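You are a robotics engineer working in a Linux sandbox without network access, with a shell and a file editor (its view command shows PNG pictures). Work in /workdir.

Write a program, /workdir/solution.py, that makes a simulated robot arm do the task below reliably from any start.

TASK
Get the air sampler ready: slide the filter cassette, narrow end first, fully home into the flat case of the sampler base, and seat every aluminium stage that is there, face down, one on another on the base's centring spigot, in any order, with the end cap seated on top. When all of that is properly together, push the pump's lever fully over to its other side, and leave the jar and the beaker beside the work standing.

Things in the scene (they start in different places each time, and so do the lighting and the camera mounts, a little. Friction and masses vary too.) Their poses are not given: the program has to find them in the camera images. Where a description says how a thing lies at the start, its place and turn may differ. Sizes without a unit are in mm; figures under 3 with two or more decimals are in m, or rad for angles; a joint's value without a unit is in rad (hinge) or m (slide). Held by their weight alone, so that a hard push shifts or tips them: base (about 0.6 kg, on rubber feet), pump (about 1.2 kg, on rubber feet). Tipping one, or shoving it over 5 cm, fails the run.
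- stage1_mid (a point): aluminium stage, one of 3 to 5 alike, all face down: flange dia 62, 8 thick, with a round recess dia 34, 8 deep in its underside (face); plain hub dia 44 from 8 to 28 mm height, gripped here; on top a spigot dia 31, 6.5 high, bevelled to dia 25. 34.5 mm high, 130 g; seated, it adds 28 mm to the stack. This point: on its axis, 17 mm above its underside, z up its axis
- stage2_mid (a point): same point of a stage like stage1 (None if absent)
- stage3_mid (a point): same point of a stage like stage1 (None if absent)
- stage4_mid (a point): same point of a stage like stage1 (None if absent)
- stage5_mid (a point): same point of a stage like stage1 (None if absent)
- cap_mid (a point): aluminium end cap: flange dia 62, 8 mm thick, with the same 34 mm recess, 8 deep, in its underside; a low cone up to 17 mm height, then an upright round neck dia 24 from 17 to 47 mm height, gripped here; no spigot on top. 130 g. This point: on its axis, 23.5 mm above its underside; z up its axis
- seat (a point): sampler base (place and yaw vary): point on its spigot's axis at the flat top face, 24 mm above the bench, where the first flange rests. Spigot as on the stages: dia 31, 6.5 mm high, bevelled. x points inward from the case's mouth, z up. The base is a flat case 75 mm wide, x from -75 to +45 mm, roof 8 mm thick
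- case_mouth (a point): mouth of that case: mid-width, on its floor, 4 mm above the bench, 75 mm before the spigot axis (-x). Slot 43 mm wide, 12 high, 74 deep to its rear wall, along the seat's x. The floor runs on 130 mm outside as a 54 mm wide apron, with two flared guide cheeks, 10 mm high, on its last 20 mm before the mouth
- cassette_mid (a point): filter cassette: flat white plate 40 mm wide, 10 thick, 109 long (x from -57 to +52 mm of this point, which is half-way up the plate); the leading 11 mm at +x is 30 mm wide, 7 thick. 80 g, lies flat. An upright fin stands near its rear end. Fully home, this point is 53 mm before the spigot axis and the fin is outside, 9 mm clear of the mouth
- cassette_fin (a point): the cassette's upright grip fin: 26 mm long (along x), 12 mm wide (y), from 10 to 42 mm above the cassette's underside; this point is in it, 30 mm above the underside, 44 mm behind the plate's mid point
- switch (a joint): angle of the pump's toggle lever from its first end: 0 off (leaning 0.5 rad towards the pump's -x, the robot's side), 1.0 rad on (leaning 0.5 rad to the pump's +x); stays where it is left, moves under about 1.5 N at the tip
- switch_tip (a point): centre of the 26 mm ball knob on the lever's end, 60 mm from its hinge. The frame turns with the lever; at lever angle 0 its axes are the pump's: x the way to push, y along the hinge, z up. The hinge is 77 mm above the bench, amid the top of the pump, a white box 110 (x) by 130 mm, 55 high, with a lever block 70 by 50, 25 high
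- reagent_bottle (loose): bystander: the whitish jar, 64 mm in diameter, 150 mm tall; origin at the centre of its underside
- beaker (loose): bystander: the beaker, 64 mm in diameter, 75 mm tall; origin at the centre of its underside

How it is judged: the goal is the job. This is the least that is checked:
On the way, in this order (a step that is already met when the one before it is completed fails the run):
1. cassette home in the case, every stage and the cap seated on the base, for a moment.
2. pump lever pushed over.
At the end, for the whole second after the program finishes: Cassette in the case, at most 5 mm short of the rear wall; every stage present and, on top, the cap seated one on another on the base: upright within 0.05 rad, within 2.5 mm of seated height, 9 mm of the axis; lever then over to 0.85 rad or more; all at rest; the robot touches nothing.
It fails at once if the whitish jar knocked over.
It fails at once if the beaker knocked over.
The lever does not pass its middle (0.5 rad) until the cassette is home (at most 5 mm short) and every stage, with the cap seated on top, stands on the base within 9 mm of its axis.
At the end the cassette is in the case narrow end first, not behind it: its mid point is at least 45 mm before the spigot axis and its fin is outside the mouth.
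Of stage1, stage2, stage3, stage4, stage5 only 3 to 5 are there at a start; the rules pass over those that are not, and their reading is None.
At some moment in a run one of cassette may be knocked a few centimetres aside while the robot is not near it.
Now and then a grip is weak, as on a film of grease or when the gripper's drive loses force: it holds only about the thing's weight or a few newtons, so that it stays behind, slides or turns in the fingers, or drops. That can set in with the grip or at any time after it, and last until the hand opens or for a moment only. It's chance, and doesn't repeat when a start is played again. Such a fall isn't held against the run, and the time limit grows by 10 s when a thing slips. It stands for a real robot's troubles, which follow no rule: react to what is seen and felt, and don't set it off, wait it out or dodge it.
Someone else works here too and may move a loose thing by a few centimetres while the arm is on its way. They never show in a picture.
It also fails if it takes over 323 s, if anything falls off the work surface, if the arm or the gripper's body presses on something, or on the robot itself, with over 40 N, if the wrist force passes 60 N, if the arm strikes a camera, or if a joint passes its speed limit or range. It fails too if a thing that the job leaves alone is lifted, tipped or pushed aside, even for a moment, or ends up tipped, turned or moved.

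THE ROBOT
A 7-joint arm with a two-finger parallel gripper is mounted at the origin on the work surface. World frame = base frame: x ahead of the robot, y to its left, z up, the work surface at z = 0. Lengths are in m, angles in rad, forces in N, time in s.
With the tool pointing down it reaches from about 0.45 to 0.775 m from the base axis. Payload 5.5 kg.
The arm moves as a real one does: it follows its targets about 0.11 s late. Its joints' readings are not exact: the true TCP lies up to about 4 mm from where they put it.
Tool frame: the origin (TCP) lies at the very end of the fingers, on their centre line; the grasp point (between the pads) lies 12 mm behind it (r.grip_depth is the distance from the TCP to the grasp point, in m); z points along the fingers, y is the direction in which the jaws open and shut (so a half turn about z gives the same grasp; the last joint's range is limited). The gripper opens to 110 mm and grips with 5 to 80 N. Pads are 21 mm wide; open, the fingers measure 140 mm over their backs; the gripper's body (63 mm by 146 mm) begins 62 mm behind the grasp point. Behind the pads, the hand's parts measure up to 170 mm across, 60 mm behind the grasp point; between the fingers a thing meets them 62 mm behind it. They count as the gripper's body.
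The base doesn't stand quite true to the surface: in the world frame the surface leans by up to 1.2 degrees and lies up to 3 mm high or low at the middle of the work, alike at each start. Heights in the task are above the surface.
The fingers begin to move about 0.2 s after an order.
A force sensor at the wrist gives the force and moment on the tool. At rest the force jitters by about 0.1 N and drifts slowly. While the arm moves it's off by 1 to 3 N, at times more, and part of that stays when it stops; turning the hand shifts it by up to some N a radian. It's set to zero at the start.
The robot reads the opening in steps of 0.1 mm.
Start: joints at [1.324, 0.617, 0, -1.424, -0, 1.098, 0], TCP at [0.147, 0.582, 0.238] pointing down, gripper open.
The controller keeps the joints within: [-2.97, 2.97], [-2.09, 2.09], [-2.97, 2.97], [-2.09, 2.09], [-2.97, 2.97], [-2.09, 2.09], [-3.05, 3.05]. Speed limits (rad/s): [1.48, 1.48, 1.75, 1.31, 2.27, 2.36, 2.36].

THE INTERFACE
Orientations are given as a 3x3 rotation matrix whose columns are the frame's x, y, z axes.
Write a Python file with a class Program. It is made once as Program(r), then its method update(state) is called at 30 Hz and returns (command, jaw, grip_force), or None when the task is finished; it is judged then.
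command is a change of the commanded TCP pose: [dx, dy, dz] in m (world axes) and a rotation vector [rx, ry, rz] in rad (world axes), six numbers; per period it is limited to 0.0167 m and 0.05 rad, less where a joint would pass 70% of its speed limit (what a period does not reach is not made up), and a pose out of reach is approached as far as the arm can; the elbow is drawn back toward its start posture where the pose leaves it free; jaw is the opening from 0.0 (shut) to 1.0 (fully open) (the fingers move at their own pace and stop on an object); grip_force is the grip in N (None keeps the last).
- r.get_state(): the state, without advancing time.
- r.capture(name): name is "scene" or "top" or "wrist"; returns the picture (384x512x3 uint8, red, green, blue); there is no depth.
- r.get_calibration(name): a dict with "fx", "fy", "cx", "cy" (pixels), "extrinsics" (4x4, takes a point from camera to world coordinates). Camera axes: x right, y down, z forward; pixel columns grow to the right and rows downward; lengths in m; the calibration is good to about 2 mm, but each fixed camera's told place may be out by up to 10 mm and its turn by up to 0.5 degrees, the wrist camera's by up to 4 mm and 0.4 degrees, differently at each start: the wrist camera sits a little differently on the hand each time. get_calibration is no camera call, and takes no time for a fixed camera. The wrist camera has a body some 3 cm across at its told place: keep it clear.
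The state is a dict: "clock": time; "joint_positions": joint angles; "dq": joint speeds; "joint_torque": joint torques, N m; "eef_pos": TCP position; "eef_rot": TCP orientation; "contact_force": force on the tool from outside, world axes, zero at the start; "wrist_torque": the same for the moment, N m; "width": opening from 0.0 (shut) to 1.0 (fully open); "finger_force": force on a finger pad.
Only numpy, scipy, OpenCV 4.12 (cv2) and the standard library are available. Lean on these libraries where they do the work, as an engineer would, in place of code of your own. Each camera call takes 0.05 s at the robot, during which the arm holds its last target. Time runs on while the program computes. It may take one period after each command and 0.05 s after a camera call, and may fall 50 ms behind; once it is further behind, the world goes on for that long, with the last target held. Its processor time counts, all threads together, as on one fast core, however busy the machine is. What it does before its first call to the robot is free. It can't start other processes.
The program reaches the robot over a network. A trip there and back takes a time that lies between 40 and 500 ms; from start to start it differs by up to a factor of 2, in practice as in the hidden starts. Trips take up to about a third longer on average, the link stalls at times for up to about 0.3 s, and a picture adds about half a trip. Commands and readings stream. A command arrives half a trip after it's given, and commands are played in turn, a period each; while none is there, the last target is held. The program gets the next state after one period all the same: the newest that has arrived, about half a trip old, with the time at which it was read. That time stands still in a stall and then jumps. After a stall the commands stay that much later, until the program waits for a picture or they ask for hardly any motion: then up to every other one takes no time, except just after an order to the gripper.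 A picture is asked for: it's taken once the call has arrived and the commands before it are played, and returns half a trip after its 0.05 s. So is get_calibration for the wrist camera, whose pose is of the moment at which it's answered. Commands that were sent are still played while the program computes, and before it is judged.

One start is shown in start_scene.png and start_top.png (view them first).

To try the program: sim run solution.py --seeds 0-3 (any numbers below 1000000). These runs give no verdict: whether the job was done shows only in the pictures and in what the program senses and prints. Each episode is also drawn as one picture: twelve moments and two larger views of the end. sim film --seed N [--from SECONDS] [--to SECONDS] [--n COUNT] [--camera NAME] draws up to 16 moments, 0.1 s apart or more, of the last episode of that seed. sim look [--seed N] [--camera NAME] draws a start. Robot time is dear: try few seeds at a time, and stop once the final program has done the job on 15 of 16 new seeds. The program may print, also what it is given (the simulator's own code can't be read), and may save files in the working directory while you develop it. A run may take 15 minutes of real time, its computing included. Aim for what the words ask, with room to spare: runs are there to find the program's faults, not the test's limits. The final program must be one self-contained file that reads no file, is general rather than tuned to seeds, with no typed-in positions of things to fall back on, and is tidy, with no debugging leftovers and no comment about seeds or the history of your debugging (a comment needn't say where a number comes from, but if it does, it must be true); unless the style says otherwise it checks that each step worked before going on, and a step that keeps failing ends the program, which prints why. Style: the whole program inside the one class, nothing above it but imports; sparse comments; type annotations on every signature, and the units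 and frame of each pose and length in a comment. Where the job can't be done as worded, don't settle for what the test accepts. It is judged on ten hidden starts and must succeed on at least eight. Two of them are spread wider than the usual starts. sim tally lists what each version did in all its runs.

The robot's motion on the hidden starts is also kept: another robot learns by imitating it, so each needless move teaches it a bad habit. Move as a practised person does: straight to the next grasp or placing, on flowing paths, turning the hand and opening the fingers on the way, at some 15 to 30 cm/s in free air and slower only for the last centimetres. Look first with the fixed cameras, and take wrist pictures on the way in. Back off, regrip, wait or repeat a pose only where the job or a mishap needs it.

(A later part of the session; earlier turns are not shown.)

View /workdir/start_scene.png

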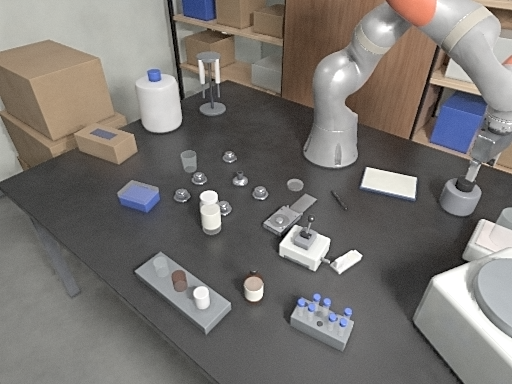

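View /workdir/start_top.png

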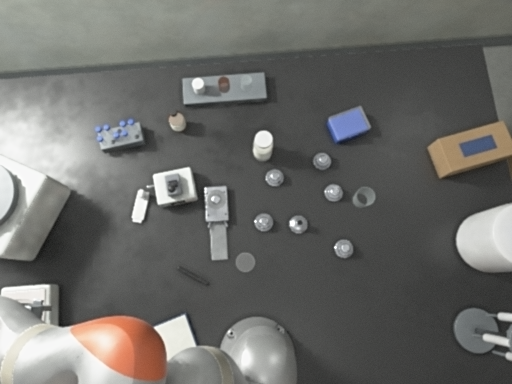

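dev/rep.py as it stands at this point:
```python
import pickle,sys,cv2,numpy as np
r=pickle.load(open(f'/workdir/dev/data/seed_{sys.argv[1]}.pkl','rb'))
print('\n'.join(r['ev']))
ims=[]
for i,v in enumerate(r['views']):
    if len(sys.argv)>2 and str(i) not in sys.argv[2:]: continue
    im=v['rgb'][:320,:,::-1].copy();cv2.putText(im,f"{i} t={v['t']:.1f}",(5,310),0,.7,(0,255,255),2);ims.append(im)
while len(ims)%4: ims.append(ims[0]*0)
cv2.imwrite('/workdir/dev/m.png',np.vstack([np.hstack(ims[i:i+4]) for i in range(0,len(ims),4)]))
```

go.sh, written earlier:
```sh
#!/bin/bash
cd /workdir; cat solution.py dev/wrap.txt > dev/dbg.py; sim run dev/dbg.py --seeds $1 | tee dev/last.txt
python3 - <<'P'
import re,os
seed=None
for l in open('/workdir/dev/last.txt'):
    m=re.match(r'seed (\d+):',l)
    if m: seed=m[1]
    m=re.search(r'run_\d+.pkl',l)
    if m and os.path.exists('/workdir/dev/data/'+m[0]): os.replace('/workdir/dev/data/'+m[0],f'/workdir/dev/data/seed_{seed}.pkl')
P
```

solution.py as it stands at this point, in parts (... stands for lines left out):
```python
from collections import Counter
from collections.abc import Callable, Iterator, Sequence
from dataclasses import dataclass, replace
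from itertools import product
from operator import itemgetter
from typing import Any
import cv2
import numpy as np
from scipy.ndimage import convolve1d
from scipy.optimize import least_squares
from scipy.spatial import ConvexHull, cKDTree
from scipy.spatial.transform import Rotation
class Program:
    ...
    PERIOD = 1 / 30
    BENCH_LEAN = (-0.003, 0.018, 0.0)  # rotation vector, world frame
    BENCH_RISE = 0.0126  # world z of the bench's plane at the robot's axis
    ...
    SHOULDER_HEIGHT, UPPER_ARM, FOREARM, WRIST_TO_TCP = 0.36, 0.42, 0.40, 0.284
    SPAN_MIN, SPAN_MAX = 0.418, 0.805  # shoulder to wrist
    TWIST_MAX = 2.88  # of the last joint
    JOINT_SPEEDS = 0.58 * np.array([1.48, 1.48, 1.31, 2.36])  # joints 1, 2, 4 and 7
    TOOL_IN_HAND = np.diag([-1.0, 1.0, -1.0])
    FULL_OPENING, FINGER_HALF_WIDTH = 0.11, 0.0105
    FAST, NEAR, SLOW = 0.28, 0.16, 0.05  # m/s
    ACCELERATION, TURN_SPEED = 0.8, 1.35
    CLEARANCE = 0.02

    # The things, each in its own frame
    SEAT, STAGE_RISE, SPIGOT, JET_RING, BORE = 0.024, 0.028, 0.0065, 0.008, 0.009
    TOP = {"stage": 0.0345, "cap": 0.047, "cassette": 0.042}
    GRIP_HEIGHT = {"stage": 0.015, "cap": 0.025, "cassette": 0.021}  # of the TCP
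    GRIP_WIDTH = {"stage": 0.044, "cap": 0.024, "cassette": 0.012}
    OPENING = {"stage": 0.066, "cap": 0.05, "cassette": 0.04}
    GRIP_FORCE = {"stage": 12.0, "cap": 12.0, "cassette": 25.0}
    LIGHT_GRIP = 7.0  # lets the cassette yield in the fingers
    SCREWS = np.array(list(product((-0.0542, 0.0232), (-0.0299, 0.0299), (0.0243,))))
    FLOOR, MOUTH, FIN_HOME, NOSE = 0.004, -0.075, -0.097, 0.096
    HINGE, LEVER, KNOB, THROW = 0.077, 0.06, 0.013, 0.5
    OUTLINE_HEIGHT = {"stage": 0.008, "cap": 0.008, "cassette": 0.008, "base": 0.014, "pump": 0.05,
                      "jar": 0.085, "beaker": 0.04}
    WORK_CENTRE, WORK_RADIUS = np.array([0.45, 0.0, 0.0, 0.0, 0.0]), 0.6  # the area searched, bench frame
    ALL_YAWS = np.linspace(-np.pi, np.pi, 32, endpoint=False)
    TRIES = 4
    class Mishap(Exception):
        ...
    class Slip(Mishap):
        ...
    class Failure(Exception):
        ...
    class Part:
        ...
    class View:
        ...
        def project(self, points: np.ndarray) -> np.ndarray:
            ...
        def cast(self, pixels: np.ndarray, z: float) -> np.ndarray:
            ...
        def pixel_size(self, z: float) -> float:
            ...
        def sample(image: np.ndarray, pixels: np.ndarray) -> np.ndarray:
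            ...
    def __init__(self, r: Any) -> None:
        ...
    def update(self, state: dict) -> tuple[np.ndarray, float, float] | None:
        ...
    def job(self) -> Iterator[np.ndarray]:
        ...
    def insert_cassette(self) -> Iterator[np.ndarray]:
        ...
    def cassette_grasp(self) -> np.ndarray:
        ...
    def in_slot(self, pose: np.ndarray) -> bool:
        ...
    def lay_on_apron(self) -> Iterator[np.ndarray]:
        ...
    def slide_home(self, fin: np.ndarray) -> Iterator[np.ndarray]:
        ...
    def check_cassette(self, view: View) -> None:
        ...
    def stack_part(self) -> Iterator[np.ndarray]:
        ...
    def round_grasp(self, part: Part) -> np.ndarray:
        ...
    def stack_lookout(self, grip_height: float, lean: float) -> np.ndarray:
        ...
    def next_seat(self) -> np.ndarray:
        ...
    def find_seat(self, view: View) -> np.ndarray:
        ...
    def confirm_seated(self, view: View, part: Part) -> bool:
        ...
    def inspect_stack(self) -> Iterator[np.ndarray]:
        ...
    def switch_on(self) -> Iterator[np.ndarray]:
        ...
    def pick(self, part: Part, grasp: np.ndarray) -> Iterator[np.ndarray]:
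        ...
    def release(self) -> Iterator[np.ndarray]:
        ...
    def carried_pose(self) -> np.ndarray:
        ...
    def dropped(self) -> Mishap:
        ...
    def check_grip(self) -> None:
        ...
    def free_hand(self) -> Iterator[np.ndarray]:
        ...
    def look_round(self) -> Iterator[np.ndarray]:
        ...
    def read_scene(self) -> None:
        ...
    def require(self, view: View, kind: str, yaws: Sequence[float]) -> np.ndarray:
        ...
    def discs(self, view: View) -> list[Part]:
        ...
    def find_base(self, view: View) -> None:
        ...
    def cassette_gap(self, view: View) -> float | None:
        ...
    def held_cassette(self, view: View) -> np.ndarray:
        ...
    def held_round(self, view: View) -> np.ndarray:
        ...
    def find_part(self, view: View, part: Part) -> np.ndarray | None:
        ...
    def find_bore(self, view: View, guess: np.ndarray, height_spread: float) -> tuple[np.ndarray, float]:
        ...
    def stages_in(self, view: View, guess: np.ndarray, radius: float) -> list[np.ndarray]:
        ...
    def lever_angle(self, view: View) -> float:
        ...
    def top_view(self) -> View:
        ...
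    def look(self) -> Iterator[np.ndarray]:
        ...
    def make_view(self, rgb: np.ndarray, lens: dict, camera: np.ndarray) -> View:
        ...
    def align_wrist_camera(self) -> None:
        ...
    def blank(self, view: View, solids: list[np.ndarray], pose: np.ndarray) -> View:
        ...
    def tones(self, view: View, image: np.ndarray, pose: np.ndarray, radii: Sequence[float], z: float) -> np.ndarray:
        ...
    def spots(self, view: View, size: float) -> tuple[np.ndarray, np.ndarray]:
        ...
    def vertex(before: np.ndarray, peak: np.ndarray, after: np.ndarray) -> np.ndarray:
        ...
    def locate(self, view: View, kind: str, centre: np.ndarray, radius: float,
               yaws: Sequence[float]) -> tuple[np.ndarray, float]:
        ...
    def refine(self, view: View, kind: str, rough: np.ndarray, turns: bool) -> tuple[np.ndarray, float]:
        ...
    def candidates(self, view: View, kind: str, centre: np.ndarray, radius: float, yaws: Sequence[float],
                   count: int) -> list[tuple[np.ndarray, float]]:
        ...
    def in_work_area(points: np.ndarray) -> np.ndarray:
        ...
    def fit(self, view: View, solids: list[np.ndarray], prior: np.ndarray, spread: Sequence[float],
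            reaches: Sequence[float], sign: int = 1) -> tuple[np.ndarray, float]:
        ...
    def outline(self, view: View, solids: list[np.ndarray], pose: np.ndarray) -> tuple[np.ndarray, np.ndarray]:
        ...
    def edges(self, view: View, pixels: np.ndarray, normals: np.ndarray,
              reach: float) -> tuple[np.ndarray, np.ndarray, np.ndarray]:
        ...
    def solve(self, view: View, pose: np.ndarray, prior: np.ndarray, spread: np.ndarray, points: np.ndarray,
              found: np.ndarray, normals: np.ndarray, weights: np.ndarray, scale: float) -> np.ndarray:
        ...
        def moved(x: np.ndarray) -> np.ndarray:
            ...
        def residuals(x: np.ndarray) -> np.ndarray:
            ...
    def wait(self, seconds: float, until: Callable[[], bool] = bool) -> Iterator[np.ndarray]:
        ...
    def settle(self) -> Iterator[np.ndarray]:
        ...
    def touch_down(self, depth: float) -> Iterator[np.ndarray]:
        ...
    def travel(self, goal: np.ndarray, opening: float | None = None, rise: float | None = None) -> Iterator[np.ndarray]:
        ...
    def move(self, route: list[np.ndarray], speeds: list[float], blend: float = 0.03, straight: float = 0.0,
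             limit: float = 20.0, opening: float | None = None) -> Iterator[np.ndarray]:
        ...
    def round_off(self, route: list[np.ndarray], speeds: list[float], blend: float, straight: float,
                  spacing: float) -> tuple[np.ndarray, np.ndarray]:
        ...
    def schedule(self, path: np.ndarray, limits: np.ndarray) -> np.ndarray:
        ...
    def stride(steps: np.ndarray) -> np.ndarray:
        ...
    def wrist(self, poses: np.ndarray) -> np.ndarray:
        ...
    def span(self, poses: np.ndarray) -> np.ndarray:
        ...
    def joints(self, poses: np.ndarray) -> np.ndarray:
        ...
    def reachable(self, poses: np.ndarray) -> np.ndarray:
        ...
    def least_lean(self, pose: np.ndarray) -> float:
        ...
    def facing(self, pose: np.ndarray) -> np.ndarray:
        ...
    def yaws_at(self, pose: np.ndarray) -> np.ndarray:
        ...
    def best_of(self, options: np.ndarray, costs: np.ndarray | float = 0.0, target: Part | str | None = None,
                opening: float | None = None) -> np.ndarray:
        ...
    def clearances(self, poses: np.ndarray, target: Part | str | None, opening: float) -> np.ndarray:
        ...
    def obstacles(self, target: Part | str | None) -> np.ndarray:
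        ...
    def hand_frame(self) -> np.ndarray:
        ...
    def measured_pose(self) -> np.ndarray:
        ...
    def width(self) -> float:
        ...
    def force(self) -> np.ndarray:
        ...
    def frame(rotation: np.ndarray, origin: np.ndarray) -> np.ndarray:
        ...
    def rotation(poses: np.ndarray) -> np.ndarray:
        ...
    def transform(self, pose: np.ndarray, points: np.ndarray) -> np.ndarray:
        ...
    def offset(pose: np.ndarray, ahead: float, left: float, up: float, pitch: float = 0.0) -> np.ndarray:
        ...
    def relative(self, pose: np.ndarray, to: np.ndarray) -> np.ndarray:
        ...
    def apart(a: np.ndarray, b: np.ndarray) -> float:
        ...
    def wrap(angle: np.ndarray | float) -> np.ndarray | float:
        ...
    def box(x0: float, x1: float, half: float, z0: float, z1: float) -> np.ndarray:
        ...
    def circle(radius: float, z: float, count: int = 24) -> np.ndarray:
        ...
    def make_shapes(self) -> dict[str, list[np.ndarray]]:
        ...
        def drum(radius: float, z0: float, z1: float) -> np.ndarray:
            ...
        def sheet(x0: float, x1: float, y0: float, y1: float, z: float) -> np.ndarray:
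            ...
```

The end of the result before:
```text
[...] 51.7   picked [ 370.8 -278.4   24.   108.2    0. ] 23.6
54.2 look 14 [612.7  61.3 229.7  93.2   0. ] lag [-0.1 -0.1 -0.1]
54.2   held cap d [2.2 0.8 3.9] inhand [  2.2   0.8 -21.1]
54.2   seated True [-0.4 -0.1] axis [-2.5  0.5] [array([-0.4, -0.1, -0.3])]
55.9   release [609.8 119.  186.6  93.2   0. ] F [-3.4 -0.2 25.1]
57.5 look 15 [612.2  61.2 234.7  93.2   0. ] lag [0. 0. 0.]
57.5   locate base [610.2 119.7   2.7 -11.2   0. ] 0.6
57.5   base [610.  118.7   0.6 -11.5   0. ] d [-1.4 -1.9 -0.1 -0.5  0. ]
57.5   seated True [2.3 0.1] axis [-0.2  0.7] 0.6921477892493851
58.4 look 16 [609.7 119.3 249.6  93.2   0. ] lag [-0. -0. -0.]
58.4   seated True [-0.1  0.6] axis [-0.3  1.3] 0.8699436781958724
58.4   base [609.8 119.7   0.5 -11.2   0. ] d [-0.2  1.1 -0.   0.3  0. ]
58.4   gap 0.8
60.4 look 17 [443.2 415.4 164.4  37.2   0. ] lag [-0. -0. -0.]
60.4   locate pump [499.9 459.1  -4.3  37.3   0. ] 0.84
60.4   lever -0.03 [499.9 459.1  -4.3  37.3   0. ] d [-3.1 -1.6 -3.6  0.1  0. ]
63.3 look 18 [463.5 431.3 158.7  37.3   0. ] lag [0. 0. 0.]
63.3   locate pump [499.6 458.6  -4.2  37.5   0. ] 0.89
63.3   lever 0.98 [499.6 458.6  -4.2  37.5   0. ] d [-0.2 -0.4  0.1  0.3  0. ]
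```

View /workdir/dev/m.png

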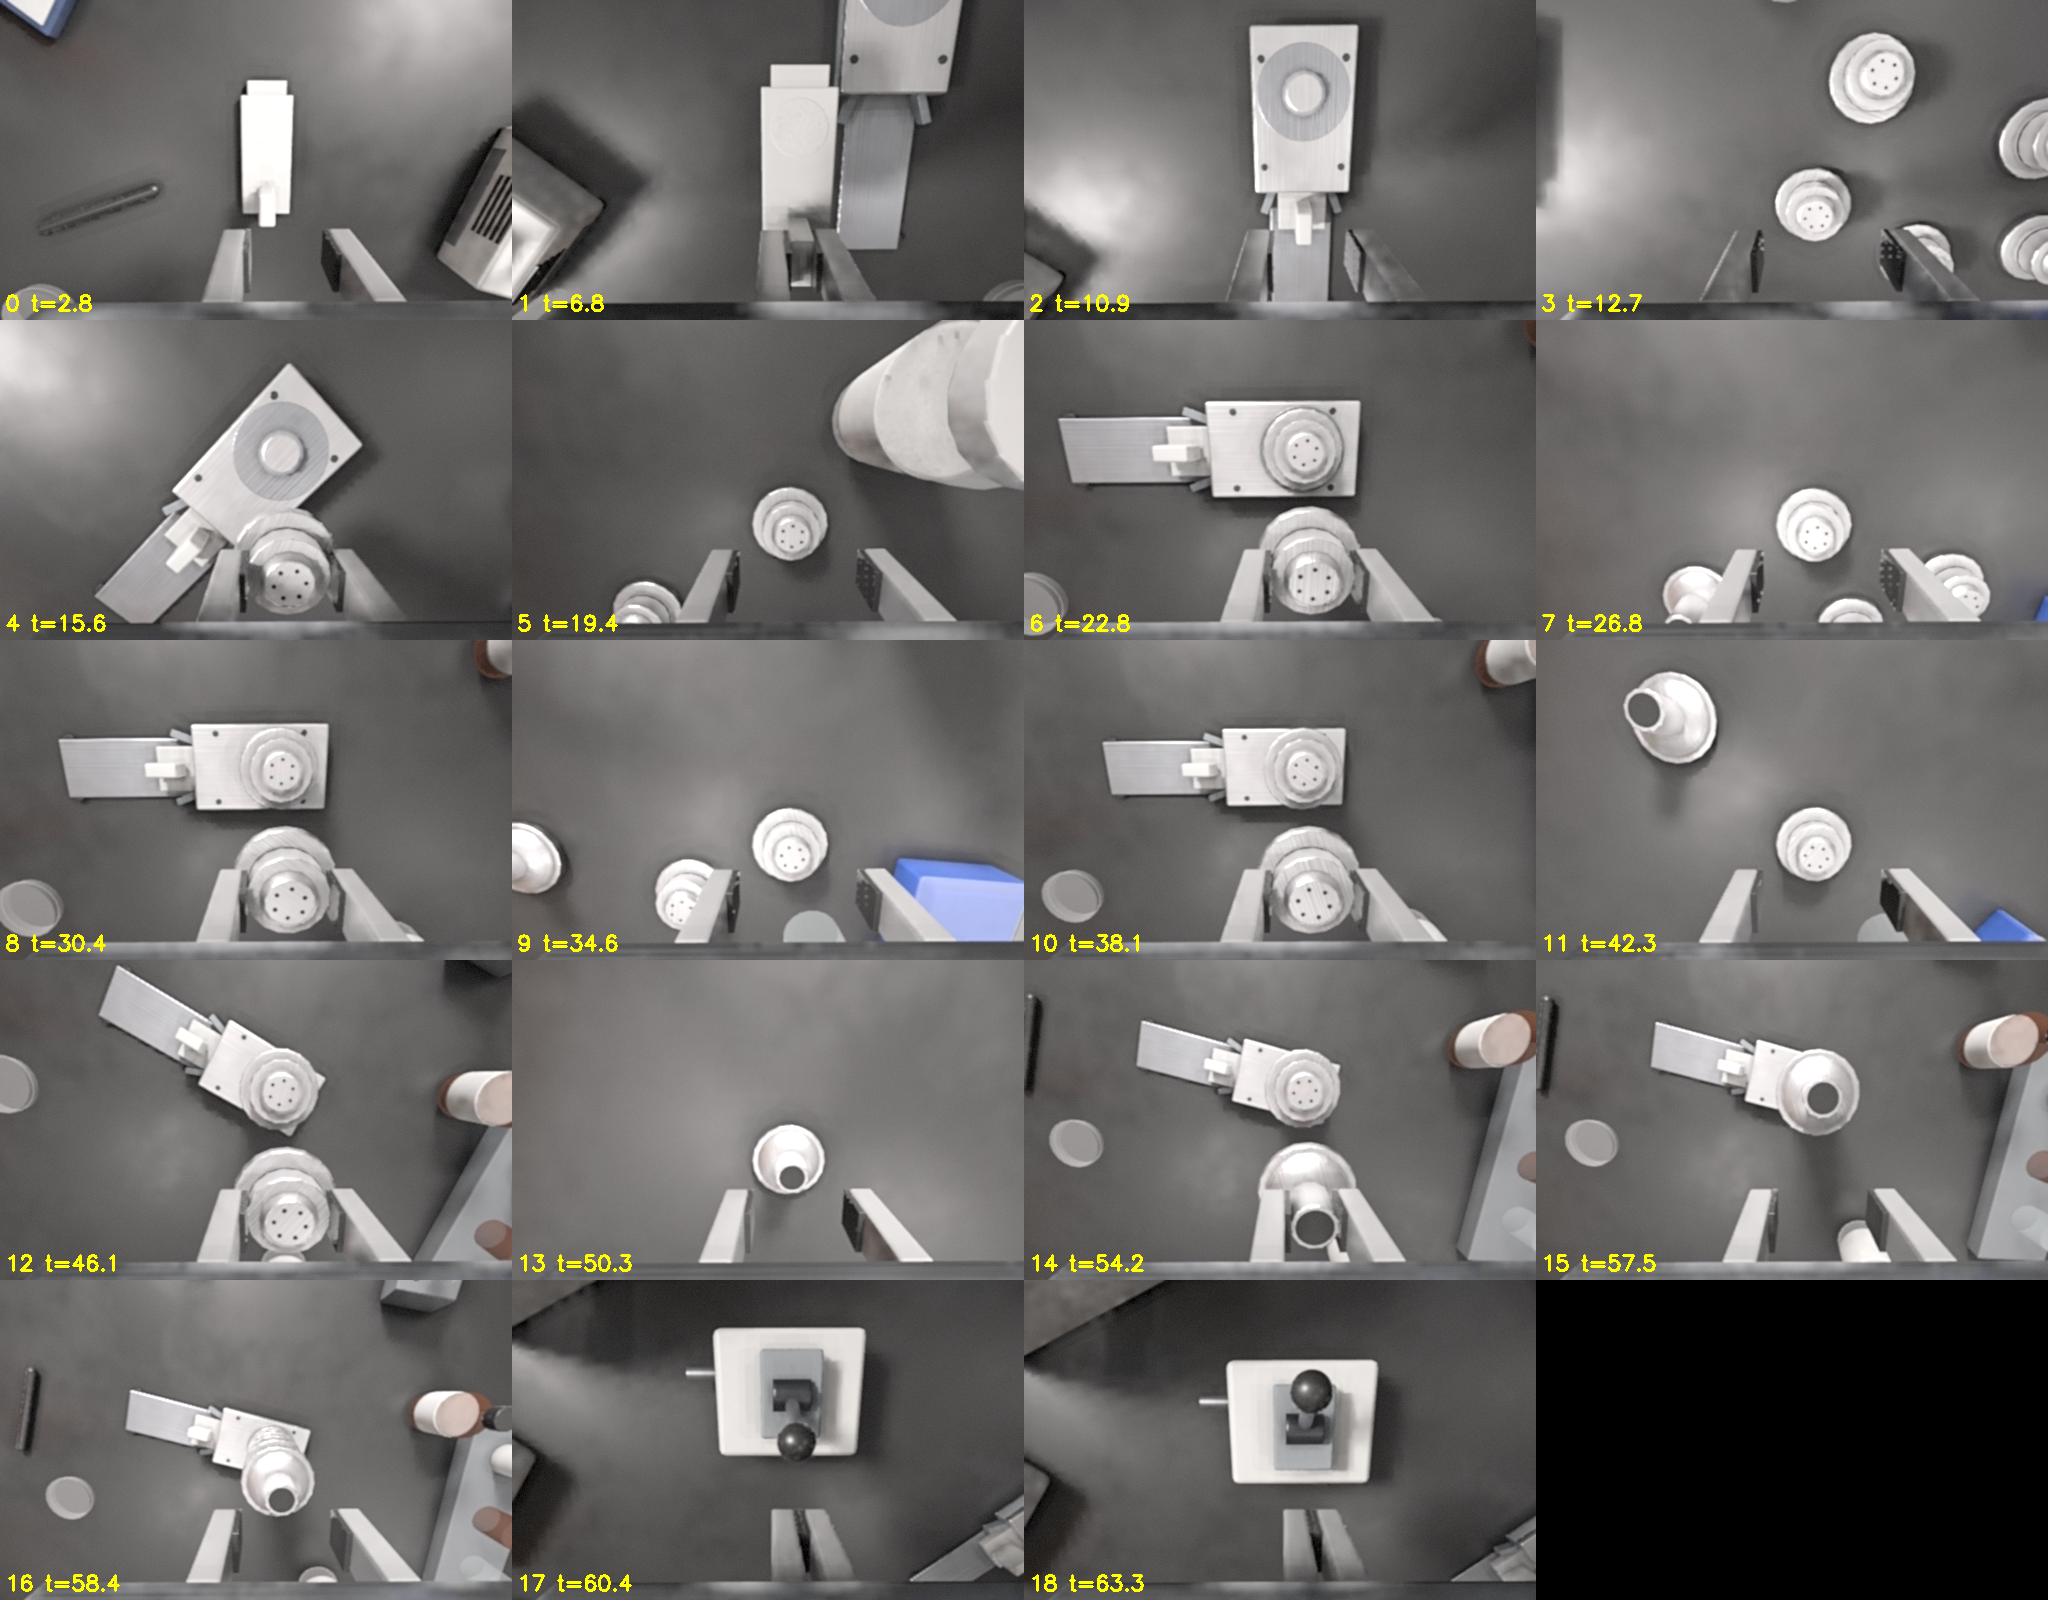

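```bash
cd /workdir; grep FAIL dev/o.txt; sed -i 's/0.0065, 0.008, 0.009$/0.0065, 0.008, 0.00913/' solution.py; dev/go.sh 1-4; for s in 1 2 3 4; do echo == $s; python3 dev/rep.py $s | grep -v -e '^0.' ; done
```

```text
22 FAIL found 2 stages and 1 caps
seed 1: ran (75.28 s, 0.76 s of it while the program computed)
  peaks (forces smoothed over 0.04 s; joint_speed as a share of its limit): {'wrist_N': 25.24, 'joint_speed': 0.58}; upsets: ['cassette knocked at 41.3 s']
  printed:
    run_21431103.pkl
    stack_part: the stage slipped from the fingers
    switch_on: the cassette is not home
    insert_cassette: cannot make out the base
    insert_cassette: cannot make out the base
    insert_cassette: cannot make out the base
    insert_cassette: cannot make out the base
    Stopped: insert_cassette failed 4 times: cannot make out the base
seed 2: ran (65.91 s, 0.49 s of it while the program computed)
  peaks (forces smoothed over 0.04 s; joint_speed as a share of its limit): {'wrist_N': 13.33, 'joint_speed': 0.54}; upsets: ['cassette was moved 19 mm at 2.3 s', 'cassette knocked at 45.7 s']
  printed:
    run_22928919.pkl
    Done: cassette home, 5 stages and the cap seated, pump on
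seed 3: ran (76.29 s, 0.94 s of it while the program computed)
  peaks (forces smoothed over 0.04 s; joint_speed as a share of its limit): {'wrist_N': 24.82, 'joint_speed': 0.58}; upsets: ['cassette was moved 25 mm at 2.1 s', 'cassette knocked at 39.0 s']
  printed:
    run_24286369.pkl
    switch_on: the cassette is not home
    insert_cassette: cannot make out the base
    insert_cassette: cannot make out the base
    insert_cassette: cannot make out the base
    insert_cassette: cannot make out the base
    Stopped: insert_cassette failed 4 times: cannot make out the base
seed 4: ran (52.75 s, 0.57 s of it while the program computed)
  peaks (forces smoothed over 0.04 s; joint_speed as a share of its limit): {'wrist_N': 14.03, 'joint_speed': 0.58}
  printed:
    run_21766683.pkl
    Done: cassette home, 3 stages and the cap seated, pump on
seed 1 drawn, picture: /workdir/pics/film_72_1.png
seed 2 drawn, picture: /workdir/pics/film_72_2.png
seed 3 drawn, picture: /workdir/pics/film_72_3.png
seed 4 drawn, picture: /workdir/pics/film_72_4.png
4 run
== 1
3.2 look 0 [412.1 326.2  95.9 -34.4  16. ] lag [-0. -0.  0.]
3.2   locate cassette [388.7 334.5   0.6 -34.7   0. ] 0.87
4.6   picked [388.7 334.5  21.6 -34.7  16. ] 11.9
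6.2 look 1 [367.8 127.1  84.8  10.4  16. ] lag [ 0.  0. -0.]
6.2   heldcas d [-0.   0.2 -1.2 -0.1 -0.3]
6.2   locate base [518.   69.5  -1.5  10.1   0. ] 0.65
6.2   base [517.3  69.2  -1.8   9.8   0. ] d [  9.4 -17.4  -1.5  -0.6   0. ]
7.8   touch dz 0.2 [-0.6 -0.1 -0.2]
9.1   release [421.6  52.5  26.1   9.9  16. ] F [ 0.2 -0.2 -0.8]
10.6 look 2 [431.6  54.5  93.2   9.8   0. ] lag [-0. -0.  0.]
10.6   base [517.7  70.8   0.1  10.2   0. ] d [0.5 1.5 1.9 0.4 0. ]
10.6   gap -0.1
12.9 look 3 [552.7 -36.9  79.9 129.8   0. ] lag [-0.  0. -0.]
12.9   part stage (array([553.1, -36.5,   0.7]), 'd', array([0.4, 0.4, 0.7]))
14.1   picked [553.1 -36.5  15.7 129.8   0. ] 43.5
15.3 look 4 [556.1  24.7  79.1 129.8   0. ] lag [-0. -0. -0.]
15.3   held stage d [-0.1  0.2 -0.9] inhand [ -0.1   0.2 -15.9]
15.3   base [517.   70.4  -0.2  10.2   0. ] d [-0.7 -0.4 -0.3 -0.   0. ]
16.4   release [517.2  70.6  40.4 129.8   0. ] F [ 0.3  0.7 -1.5]
18.3 look 5 [445.9 -69.6  79.9 129.8   0. ] lag [0.  0.1 0. ]
18.3   part stage (array([445.2, -69.3,   0.9]), 'd', array([-0.7,  0.3,  1. ]))
19.6   picked [445.2 -69.3  15.9 129.8   0. ] 43.5
20.2   MISHAP [473.6 -35.1  71.8 110.5   0. ] [-0.3  1.7  1.1] 1.0
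20.2   release [473.6 -35.1  71.8 110.5   0. ] F [-0.3  1.7  1.1]
21.5 look 6 [446.  -68.1  80.  110.5   0. ] lag [ 0. -0.  0.]
21.5   part stage (array([447.4, -66.9,   0.8]), 'd', array([1.3, 1.2, 0.8]))
22.7   picked [447.4 -66.9  15.8 110.5   0. ] 43.5
24.0 look 7 [522.8  10.7 106.8  95.5   0. ] lag [-0.1 -0.  -0.1]
24.0   held stage d [-0.1  0.3 -0.7] inhand [ -0.1   0.3 -15.7]
24.0   seated True [-0.   0.1] axis [-0.   0.1] [array([-0. ,  0.1,  0.5])]
25.1   release [517.3  70.7  68.2  95.5   0. ] F [ 0.6  0.4 -1.4]
27.7 look 8 [ 452.  -217.4   79.9   95.5    0. ] lag [-0.  0.  0.]
27.7   part stage (array([ 451.4, -217.7,    0.2]), 'd', array([-0.6, -0.3,  0.2]))
29.0   picked [ 451.4 -217.7   15.2   95.5    0. ] 43.5
30.7 look 9 [522.8  10.8 134.8  95.5   0. ] lag [-0.  -0.  -0.1]
30.7   held stage d [ 0.4  0.3 -0. ] inhand [  0.4   0.3 -15. ]
30.7   seated True [-0.   0.2] axis [-0.   0.3] [array([-0. ,  0.2,  0.6])]
31.8   release [517.3  70.4  95.5  95.5   0. ] F [ 0.1  0.4 -1.4]
34.8 look 10 [ 400.7 -332.5   80.    95.5    0. ] lag [-0. -0. -0.]
34.8   part stage (array([ 399.5, -333.1,   -0. ]), 'd', array([-1.2, -0.7,  0. ]))
36.0   picked [ 399.5 -333.1   15.    95.5    0. ] 43.5
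38.2 look 11 [522.8  11.  162.8  95.5   0. ] lag [-0.  -0.1 -0.1]
38.2   held stage d [0.5 0.3 0.4] inhand [  0.5   0.3 -14.6]
38.2   seated True [-0.1  0.2] axis [-0.1  0.5] [array([-0.1,  0.2,  0.8])]
39.5   release [517.3  70.5 123.1  95.5   0. ] F [ 0.3  0.3 -1.1]
42.7 look 12 [ 581.8 -357.7   80.    95.5    0. ] lag [-0.1  0.1 -0. ]
42.7   part stage (array([ 581.7, -359.1,    1.4]), 'd', array([-0. , -1.4,  1.5]))
43.9   picked [ 581.7 -359.1   16.4   95.5    0. ] 43.5
46.2 look 13 [522.7  11.2 190.8  95.5   0. ] lag [ 0.  -0.1 -0.1]
46.2   held stage d [ 0.5  0.2 -0.8] inhand [  0.5   0.2 -15.8]
46.2   seated True [-0.2 -0.1] axis [-0.3  0.4] [array([-0.2, -0.1,  0.2])]
47.4   release [517.   70.4 152.3  95.5   0. ] F [ 0.   0.1 -1.2]
49.8 look 14 [ 577.4 -166.9   89.9   95.5    0. ] lag [-0.1  0.  -0. ]
49.8   part cap (array([ 578.4, -168. ,   -1.8]), 'd', array([ 0.9, -1.1, -1.7]))
51.1   picked [ 578.4 -168.    23.2   95.5    0. ] 23.6
53.1 look 15 [522.5  11.1 228.8  95.5   0. ] lag [-0.  -0.  -0.1]
53.1   held cap d [2.2 0.6 3.7] inhand [  2.2   0.6 -21.3]
53.1   seated True [-0.3 -0.3] axis [-0.6  0.1] [array([-0.3, -0.3,  0.3])]
54.8   release [517.3  68.5 185.8  95.5   0. ] F [-2.5 -0.6 25.3]
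56.5 look 16 [522.3  10.8 233.8  95.5   0. ] lag [-0.  0.  0.]
56.5   locate base [516.8  68.6   0.4   9.9   0. ] 0.61
56.5   base [516.6  68.8  -1.5  10.    0. ] d [-0.4 -1.6 -1.3 -0.2  0. ]
56.5   seated True [ 1.2 -0.4] axis [ 0.6 -0.3] 0.8721472546345326
57.5 look 17 [517.2  68.6 247.5  95.5   0. ] lag [ 0. -0. -0.]
57.5   seated True [-0.   0.5] axis [0.6 0.3] 0.8314376676352407
57.5   base [516.5  69.7  -1.8  10.1   0. ] d [-0.1  0.8 -0.3  0.2  0. ]
57.5   gap 13.7
57.5   MISHAP [517.2  68.6 247.5  95.5   0. ] [0.2 0.4 0.4] 50.0
57.5   release [517.2  68.6 247.5  95.5   0. ] F [0.2 0.4 0.4]
59.5 look 18 [409.   50.5 106.2  10.1   0.6] lag [-0.  0.  0.]
60.8   picked [407.5  50.2  31.2  10.1   0.6] 11.8
61.1   release [420.7  52.6  31.2  10.1   0.6] F [-1.6  0.2  0. ]
62.6 look 19 [430.9  54.4  93.2  10.1   0. ] lag [-0.1 -0.  -0. ]
62.6   locate base [517.9  70.3  -2.9  10.1   0. ] 0.32
62.6   MISHAP [430.9  54.4  93.2  10.1   0. ] [-0.8 -0.2  0.2] 40.0
62.6   release [430.9  54.4  93.2  10.1   0. ] F [-0.8 -0.2  0.2]
63.4 look 20 [415.1  51.6 106.2  10.1  -2.3] lag [ 0.1 -0.  -0. ]
64.7   picked [421.   52.6  31.2  10.1  -2.3] 11.8
64.8   release [420.7  52.6  31.2  10.1  -2.3] F [-0.7 -0.2  0.7]
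66.3 look 21 [430.9  54.4  93.2  10.1   0. ] lag [-0. -0. -0.]
66.3   locate base [517.3  70.2  -2.9  10.1   0. ] 0.32
66.3   MISHAP [430.9  54.4  93.2  10.1   0. ] [-0.8  0.1  0.3] 40.0
66.3   release [430.9  54.4  93.2  10.1   0. ] F [-0.8  0.1  0.3]
67.0 look 22 [415.1  51.6 106.2  10.1  -2.3] lag [ 0.  0. -0.]
68.4   picked [421.   52.6  31.2  10.1  -2.3] 11.8
68.5   release [420.7  52.6  31.2  10.1  -2.3] F [-0.5 -0.2  0.5]
70.0 look 23 [430.9  54.4  93.2  10.1   0. ] lag [-0. -0. -0.]
70.0   locate base [517.3  70.2  -2.8  10.1   0. ] 0.32
70.0   MISHAP [430.9  54.4  93.2  10.1   0. ] [-0.8 -0.1  0.2] 40.0
70.0   release [430.9  54.4  93.2  10.1   0. ] F [-0.8 -0.1  0.2]
70.8 look 24 [415.1  51.6 106.2  10.1  -2.3] lag [ 0.  0. -0.]
72.1   picked [421.   52.6  31.2  10.1  -2.3] 11.8
72.3   release [420.7  52.6  31.2  10.1  -2.3] F [-0.7  0.1  0.6]
73.9 look 25 [430.9  54.4  93.2  10.1   0. ] lag [ 0. -0. -0.]
73.9   locate base [517.3  70.2  -3.1  10.1   0. ] 0.32
== 2
3.3 look 0 [428.9 314.7  96.   99.5   0. ] lag [-0. -0.  0.]
3.3   locate cassette [436.7 299.1   0.5  99.4   0. ] 0.93
4.7   picked [436.7 299.1  21.5  99.4   0. ] 11.9
7.2 look 1 [425.7 218.8  85.   -9.8   0. ] lag [-0. -0. -0.]
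7.2   heldcas d [-1.8 -0.  -2.1 -0.1  2.9]
7.2   locate base [570.3 121.4   1.5  -9.9   0. ] 0.77
7.2   base [570.  120.9   2.  -10.    0. ] d [-9.2 -5.4  2.  -0.2  0. ]
9.5   touch dz -3.3 [-0.3 -0.5 -0.6]
10.8   release [474.2 137.8  27.4  -9.9   0. ] F [ 0.  -1.1 -0.6]
12.4 look 2 [484.3 136.   97.  -10.    0. ] lag [ 0.  0. -0.]
12.4   base [570.3 121.5   1.5  -9.8   0. ] d [ 0.3  0.6 -0.4  0.2  0. ]
12.4   gap 0.2
13.9 look 3 [471.3 -49.3  80.  -10.    0. ] lag [0. 0. 0.]
13.9   part stage (array([470.6, -47.6,   0.6]), 'd', array([-0.7,  1.6,  0.6]))
15.2   picked [470.6 -47.6  15.6 -10.    0. ] 43.5
16.8 look 4 [531.7  75.6  80.5  50.    0. ] lag [-0.1 -0.  -0.1]
16.8   held stage d [0.2 0.  0.4] inhand [  0.2   0.  -14.6]
16.8   base [570.6 122.4   1.   -9.5   0. ] d [ 0.3  0.9 -0.6  0.2  0. ]
18.0   release [570.5 122.2  40.3  50.    0. ] F [-0.2 -0.3 -1.5]
20.5 look 5 [ 524.2 -143.3   80.    50.     0. ] lag [0. 0. 0.]
20.5   part stage (array([ 524.1, -140.4,    1.4]), 'd', array([-0.1,  2.9,  1.4]))
21.8   picked [ 524.1 -140.4   16.4   50.     0. ] 43.5
23.5 look 6 [532.1  76.4 108.   50.    0. ] lag [-0. -0. -0.]
23.5   held stage d [ 0.2  0.  -0.2] inhand [  0.2   0.  -15.2]
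23.5   seated True [ 0.1 -0.4] axis [ 0.1 -0.4] [array([ 0.1, -0.4,  0.4])]
24.7   release [570.6 121.8  68.9  50.    0. ] F [-0.2 -0.6 -1.6]
27.5 look 7 [ 386.4 -173.1   80.    50.     0. ] lag [0. 0. 0.]
27.5   part stage (array([ 386.4, -170.1,    1. ]), 'd', array([-0.,  3.,  1.]))
28.8   picked [ 386.4 -170.1   16.    50.     0. ] 43.5
30.9 look 8 [532.2  76.  136.   50.    0. ] lag [-0. -0. -0.]
30.9   held stage d [ 0.6 -0.  -3.8] inhand [  0.6  -0.  -18.8]
30.9   seated True [ 0.3 -0.2] axis [ 0.5 -0.6] [array([ 0.3, -0.2,  0.3])]
32.1   release [570.7 121.3 100.5  50.    0. ] F [-0.2 -0.1 -1.8]
35.4 look 9 [ 395.8 -365.2   79.9   65.     0. ] lag [ 0.  0. -0.]
35.4   part stage (array([ 395.8, -361.1,    1.3]), 'd', array([0. , 4.1, 1.3]))
36.7   picked [ 395.8 -361.1   16.3   65.     0. ] 43.5
39.4 look 10 [545.7  67.4 164.   65.    0. ] lag [-0.  -0.  -0.1]
39.4   held stage d [-0.1 -0.  -0.7] inhand [ -0.1  -0.  -15.7]
39.4   seated True [ 0.1 -0.3] axis [ 0.6 -0.9] [array([ 0.1, -0.3, -0.1])]
40.5   release [571.2 121.6 125.3  65.    0. ] F [-0.2 -0.  -1.8]
44.3 look 11 [ 428.4 -455.    80.    20.     0. ] lag [-0. -0. -0.]
44.3   part stage (array([ 428.3, -450.7,    1.9]), 'd', array([-0.1,  4.3,  1.9]))
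45.5   picked [ 428.3 -450.7   16.9   20.     0. ] 43.5
48.5 look 12 [532.7  75.5 192.   50.    0. ] lag [-0.  -0.  -0.1]
48.5   held stage d [-0.   0.  -0.3] inhand [ -0.    0.  -15.3]
48.5   seated True [ 0.2 -0.1] axis [ 0.8 -1. ] [array([ 0.2, -0.1,  0.2])]
49.7   release [571.5 121.4 153.   50.    0. ] F [ 0.1  0.3 -1.6]
52.9 look 13 [ 536.8 -352.6   90.    50.     0. ] lag [-0.  0. -0.]
52.9   part cap (array([ 535. , -348.1,   -0.8]), 'd', array([-1.9,  4.5, -0.8]))
54.1   picked [ 535.  -348.1   24.2   50.     0. ] 23.6
56.8 look 14 [532.9  75.4 230.   50.    0. ] lag [-0.  -0.  -0.1]
56.8   held cap d [1.2 0.1 2.4] inhand [  1.2   0.1 -22.6]
56.8   seated True [ 0.1 -0.4] axis [ 0.9 -1.4] [array([ 0.1, -0.5, -0.3])]
58.0   release [570.9 120.  188.3  50.    0. ] F [-0.6 -0.3 -1.6]
59.5 look 15 [571.5 120.9 250.   50.    0. ] lag [ 0.  0. -0.]
59.5   seated True [-0.2 -0.5] axis [ 0.8 -2. ] 0.9494541724815949
59.5   base [570.5 122.1  -0.   -9.8   0. ] d [-0.1 -0.3 -1.  -0.2  0. ]
59.5   gap 0.5
61.7 look 16 [506.2 342.5 164.7 -39.    0. ] lag [-0. -0. -0.]
61.7   locate pump [562.5 292.5  -2.8 -39.5   0. ] 0.84
61.7   lever -0.02 [562.5 292.5  -2.8 -39.5   0. ] d [-2.  -2.9 -2.5 -0.6  0. ]
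64.5 look 17 [527.2 321.6 160.2 -39.5   0. ] lag [ 0. -0.  0.]
64.5   locate pump [562.5 292.8  -3.  -39.3   0. ] 0.87
64.5   lever 0.98 [562.5 292.8  -3.  -39.3   0. ] d [ 0.   0.3 -0.3  0.2  0. ]
== 3
3.4 look 0 [537.4 261.9  95.9  99.2   2.3] lag [-0. -0. -0.]
3.4   locate cassette [525.1 280.6   1.   99.2   0. ] 0.91
4.8   picked [525.1 280.6  22.   99.2   0. ] 11.9
6.8 look 1 [457.3  89.1  84.9   1.7   0. ] lag [-0.  0. -0.]
6.8   heldcas d [ 0.5  0.7  0.7 -0.2  1.8]
6.8   locate base [625.6  34.1   1.    1.7   0. ] 0.78
6.8   base [625.6  32.6   0.4   1.3   0. ] d [-0.6  3.5  0.5 -0.4  0. ]
8.6   touch dz -0.8 [-0.2 -0.3 -1.1]
9.9   release [526.9  29.6  25.4   1.5   0. ] F [ 0.4 -0.6 -0.6]
11.4 look 2 [538.6  30.6  95.4   1.3   0. ] lag [ 0. -0. -0.]
11.4   base [625.6  33.6   1.1   1.7   0. ] d [0.  1.  0.7 0.4 0. ]
11.4   gap 0.8
13.1 look 3 [635.2 -64.3  79.9  76.3   0. ] lag [-0.  0. -0.]
13.1   part stage (array([634.3, -63.3,   1.5]), 'd', array([-0.9,  1. ,  1.5]))
14.3   picked [634.3 -63.3  16.5  76.3   0. ] 43.5
15.7 look 4 [626.9 -26.4  80.1  91.3   0. ] lag [-0.1 -0.  -0. ]
15.7   held stage d [-0.1  0.3 -0.8] inhand [ -0.1   0.3 -15.8]
15.7   base [625.2  33.5   0.5   1.8   0. ] d [-0.4 -0.1 -0.6  0.1  0. ]
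16.8   release [625.5  33.6  41.   91.3   0. ] F [-0.1  0.  -2.4]
19.1 look 5 [ 495.9 -159.5   79.9   91.3    0. ] lag [-0.   0.1 -0. ]
19.1   part stage (array([ 494.2, -158.4,    0.2]), 'd', array([-1.7,  1.1,  0.2]))
20.3   picked [ 494.2 -158.4   15.2   91.3    0. ] 43.5
22.0 look 6 [611.  -24.8 107.5  76.3   0. ] lag [-0.1 -0.  -0.1]
22.0   held stage d [0.5 0.3 0.3] inhand [  0.5   0.3 -14.7]
22.0   seated True [ 0.  -0.2] axis [ 0.  -0.2] [array([ 0. , -0.1,  0.4])]
23.2   release [625.4  32.8  67.9  76.3   0. ] F [ 0.1 -0.  -1.9]
25.8 look 7 [ 425.3 -269.2   79.9   76.3    0. ] lag [0. 0. 0.]
25.8   part stage (array([ 423.1, -266.9,    0.7]), 'd', array([-2.2,  2.3,  0.8]))
27.0   picked [ 423.1 -266.9   15.7   76.3    0. ] 43.5
29.0 look 8 [611.  -24.9 135.5  76.3   0. ] lag [-0.1 -0.  -0.1]
29.0   held stage d [-0.   0.2 -0.5] inhand [ -0.    0.2 -15.5]
29.0   seated True [0.  0.1] axis [ 0.  -0.1] [array([-0. ,  0.1,  0.4])]
30.1   release [625.4  33.4  96.8  76.3   0. ] F [ 0.3  0.2 -1.6]
33.1 look 9 [ 447.9 -378.    79.9   76.3    0. ] lag [-0.  0.  0.]
33.1   part stage (array([ 444.9, -375.1,    0.8]), 'd', array([-3. ,  2.9,  0.8]))
34.2   picked [ 444.9 -375.1   15.8   76.3    0. ] 43.5
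36.6 look 10 [611.  -24.9 163.5  76.3   0. ] lag [-0.1 -0.  -0.1]
36.6   held stage d [ 0.2  0.2 -0.1] inhand [  0.2   0.2 -15.1]
36.6   seated True [-0.2  0.1] axis [-0.2  0. ] [array([-0.3,  0.1,  0. ])]
37.9   release [625.2  33.3 124.4  76.3   0. ] F [-0.2 -0.2 -1.8]
41.1 look 11 [ 453.9 -470.4   80.    61.3    0. ] lag [-0.  0. -0.]
41.1   part stage (array([ 449.8, -466.1,    0.7]), 'd', array([-4.1,  4.3,  0.8]))
42.3   picked [ 449.8 -466.1   15.7   61.3    0. ] 43.5
45.0 look 12 [596.2 -19.1 191.5  61.3   0. ] lag [-0.1 -0.  -0.1]
45.0   held stage d [0.3 0.2 0.1] inhand [  0.3   0.2 -14.9]
45.0   seated True [-0.1  0.4] axis [-0.3  0.4] [array([-0.1,  0.4,  0.3])]
46.1   release [624.9  33.6 152.2  61.3   0. ] F [ 0.1 -0.2 -1.7]
48.7 look 13 [ 540.4 -284.5   90.    61.3    0. ] lag [-0.  0.  0.]
48.7   part cap (array([ 537.3, -282.2,   -1.3]), 'd', array([-3.2,  2.3, -1.3]))
49.9   picked [ 537.3 -282.2   23.7   61.3    0. ] 23.6
52.0 look 14 [596.1 -18.7 229.5  61.3   0. ] lag [-0.1 -0.  -0.1]
52.0   held cap d [2.  0.7 4. ] inhand [  2.    0.7 -21. ]
52.0   seated True [0.  0.1] axis [-0.2  0.5] [array([0. , 0.1, 0.3])]
53.7   release [624.5  32.  186.3  61.3   0. ] F [-2.7 -0.1 24.6]
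55.2 look 15 [596.1 -18.6 234.5  61.3   0. ] lag [ 0. -0.  0.]
55.2   locate base [624.   34.4   1.    1.8   0. ] 0.57
55.2   base [624.4  33.1   0.1   1.4   0. ] d [-0.8 -0.4 -0.4 -0.4  0. ]
55.2   seated True [ 0.9 -1.2] axis [ 0.6 -0.7] 0.8598802591734328
56.1 look 16 [625.   32.5 249.1  61.3   0. ] lag [-0. -0. -0.]
56.1   seated True [-0.1  0.2] axis [ 0.5 -0.5] 0.9083645867346736
56.1   base [624.3  33.5  -0.5   1.8   0. ] d [-0.1  0.4 -0.7  0.3  0. ]
56.1   gap 45.2
56.1   MISHAP [625.   32.5 249.1  61.3   0. ] [ 0.1 -0.3 -0.1] 50.0
56.1   release [625.   32.5 249.1  61.3   0. ] F [ 0.1 -0.3 -0.1]
57.8 look 17 [482.2  29.2  99.5   1.8   0. ] lag [-0. -0.  0.]
59.2   picked [482.2  29.2  24.5   1.8   0. ] 11.9
60.0   release [527.1  30.5  24.5   1.8   0. ] F [-0.3 -0.2  2.5]
61.6 look 18 [537.4  30.9  94.5   1.8   0. ] lag [-0. -0. -0.]
61.6   locate base [626.1  34.2  -1.6   1.8   0. ] 0.39
61.6   MISHAP [537.4  30.9  94.5   1.8   0. ] [ 0.  -0.2 -0. ] 40.0
61.6   release [537.4  30.9  94.5   1.8   0. ] F [ 0.  -0.2 -0. ]
62.7 look 19 [485.4  29.3 107.5   1.8 -16. ] lag [ 0.1 -0.   0. ]
64.2   picked [527.4  30.6  32.5   1.8 -16. ] 11.8
64.3   release [527.1  30.5  32.5   1.8 -16. ] F [ 0.1 -0.2 -0.1]
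65.8 look 20 [537.4  30.9  94.5   1.8   0. ] lag [ 0. -0. -0.]
65.8   locate base [625.6  34.2  -1.3   1.8   0. ] 0.39
65.8   MISHAP [537.4  30.9  94.5   1.8   0. ] [ 0.4 -0.2 -0.2] 40.0
65.8   release [537.4  30.9  94.5   1.8   0. ] F [ 0.4 -0.2 -0.2]
66.9 look 21 [485.4  29.3 107.5   1.8 -16. ] lag [ 0. -0.  0.]
68.6   picked [527.4  30.6  32.5   1.8 -16. ] 11.8
68.7   release [527.1  30.5  32.5   1.8 -16. ] F [ 0.2 -0.2  0.4]
70.4 look 22 [537.4  30.9  94.5   1.8   0. ] lag [ 0.1 -0.  -0.1]
70.4   locate base [625.4  34.3  -1.5   1.9   0. ] 0.38
70.4   MISHAP [537.4  30.9  94.5   1.8   0. ] [ 0.5 -0.2 -0. ] 40.0
70.4   release [537.4  30.9  94.5   1.8   0. ] F [ 0.5 -0.2 -0. ]
71.5 look 23 [485.4  29.3 107.5   1.8 -16. ] lag [0. 0. 0.]
73.2   picked [527.4  30.6  32.5   1.8 -16. ] 11.8
73.3   release [527.1  30.5  32.5   1.8 -16. ] F [-0.  -0.1  0.3]
75.0 look 24 [537.4  30.9  94.5   1.8   0. ] lag [ 0.1 -0.  -0.1]
75.0   locate base [625.5  34.2  -1.4   1.9   0. ] 0.38
== 4
3.9 look 0 [560.6 189.   96.  182.1   0. ] lag [-0.  0. -0.]
3.9   locate cassette [ 566.6  182.2    1.8 -177.8    0. ] 0.89
5.4   picked [566.6 182.2  22.8 182.2   0. ] 11.9
8.8 look 1 [534.5  99.7  84.6 -10.2   0. ] lag [-0. -0. -0.]
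8.8   heldcas d [-0.1  0.7 -0.6 -0.1  0.5]
8.8   locate base [695.3   1.    1.8  -9.9   0. ] 0.74
8.8   base [695.1  -0.5   0.  -10.2   0. ] d [ 7.8 -6.6  0.4  0.1  0. ]
10.5   touch dz -0.8 [0.2 0.5 0.4]
11.8   release [599.   16.   26.4 -10.1   0. ] F [0.7 0.7 0.9]
13.3 look 2 [609.4  14.8  95.  -10.2   0. ] lag [ 0. -0. -0.]
13.3   base [695.1   0.7   1.   -9.6   0. ] d [0.  1.3 1.  0.6 0. ]
13.3   gap 0.5
15.3 look 3 [ 659.  -273.6   79.9   19.8    0. ] lag [-0.   0.1 -0. ]
15.3   part stage (array([ 658.9, -274.6,    0.9]), 'd', array([-0.1, -1.1,  1. ]))
16.6   picked [ 658.9 -274.6   15.9   19.8    0. ] 43.5
18.7 look 4 [645.8 -33.5 110.   34.8   0. ] lag [-0.1  0.  -0.1]
18.7   held stage d [ 0.2  0.4 -0.1] inhand [  0.2   0.4 -15.1]
18.7   base [694.9   0.8   0.5  -9.5   0. ] d [-0.2  0.  -0.5  0.2  0. ]
19.9   release [695.    0.3  40.3  34.8   0. ] F [-0.   0.4 -1.4]
22.8 look 5 [ 374.7 -215.7   79.9   34.8    0. ] lag [0.  0.1 0. ]
22.8   part stage (array([ 372. , -217.9,   -0.2]), 'd', array([-2.7, -2.3, -0.1]))
24.1   picked [ 372.  -217.9   14.8   34.8    0. ] 43.5
26.3 look 6 [645.6 -33.5 107.5  34.8   0. ] lag [-0.1 -0.  -0.1]
26.3   held stage d [0.8 0.4 0.4] inhand [  0.8   0.4 -14.6]
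26.3   seated True [-0.5 -0.3] axis [-0.5 -0.3] [array([-0.5, -0.2,  0.8])]
27.4   release [693.9  -0.3  67.8  34.8   0. ] F [-0.1  0.6 -1.6]
30.9 look 7 [ 471.2 -494.    79.9   34.8    0. ] lag [-0. -0. -0.]
30.9   part stage (array([ 469.9, -497.4,    1.1]), 'd', array([-1.3, -3.4,  1.2]))
32.1   picked [ 469.9 -497.4   16.1   34.8    0. ] 43.5
35.0 look 8 [645.1 -33.7 135.5  34.8   0. ] lag [-0.1 -0.  -0.1]
35.0   held stage d [ 0.3  0.4 -0.1] inhand [  0.3   0.4 -15.1]
35.0   seated True [-0.   0.3] axis [-0.5  0. ] [array([-0. ,  0.2, -0.2])]
36.2   release [694.4   0.3  96.3  34.8   0. ] F [ 0.1  0.4 -1.6]
38.7 look 9 [ 572.8 -179.9   90.    64.8    0. ] lag [-0.  0. -0.]
38.7   part cap (array([ 571.6, -181.8,   -2.6]), 'd', array([-1.2, -1.9, -2.6]))
40.1   picked [ 571.6 -181.8   22.4   64.8    0. ] 23.6
42.0 look 10 [645.1 -33.5 173.5  34.8   0. ] lag [-0.1 -0.  -0.1]
42.0   held cap d [1.7 0.8 3.7] inhand [  1.7   0.8 -21.3]
42.0   seated True [-0.3 -0.2] axis [-0.8 -0.2] [array([-0.3, -0.1,  0.9])]
43.1   release [693.1  -1.  130.5  34.8   0. ] F [-1.5  0.5  7.5]
44.8 look 11 [644.8 -33.6 178.5  34.8   0. ] lag [ 0. -0.  0.]
44.8   base [694.6   1.    2.4  -9.3   0. ] d [-0.3  0.2  1.9  0.1  0. ]
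44.8   seated True [-0.2 -0.7] axis [-1.  -0.9] 0.9037534038367397
45.8 look 12 [693.6   0.1 195.4  34.8   0. ] lag [-0. -0. -0.]
45.8   seated True [0.9 0.4] axis [-0.1 -0.4] 0.9476941133637622
45.8   base [694.4   0.7  -0.2  -9.6   0. ] d [-0.2 -0.3 -2.5 -0.3  0. ]
45.8   gap 2.3
48.3 look 13 [485.5 408.4 164.3   8.1   0. ] lag [ 0.  -0.1 -0. ]
48.3   locate pump [556.  421.7  -5.2  10.6   0. ] 0.8
48.3   lever -0.02 [556.  421.7  -5.2  10.6   0. ] d [-3.7  2.8 -4.5  2.6  0. ]
51.3 look 14 [511.1 413.3 157.8  10.6   0. ] lag [0. 0. 0.]
51.3   locate pump [555.3 421.4  -5.2  10.7   0. ] 0.86
51.3   lever 0.98 [555.3 421.4  -5.2  10.7   0. ] d [-0.7 -0.4 -0.   0.   0. ]
```

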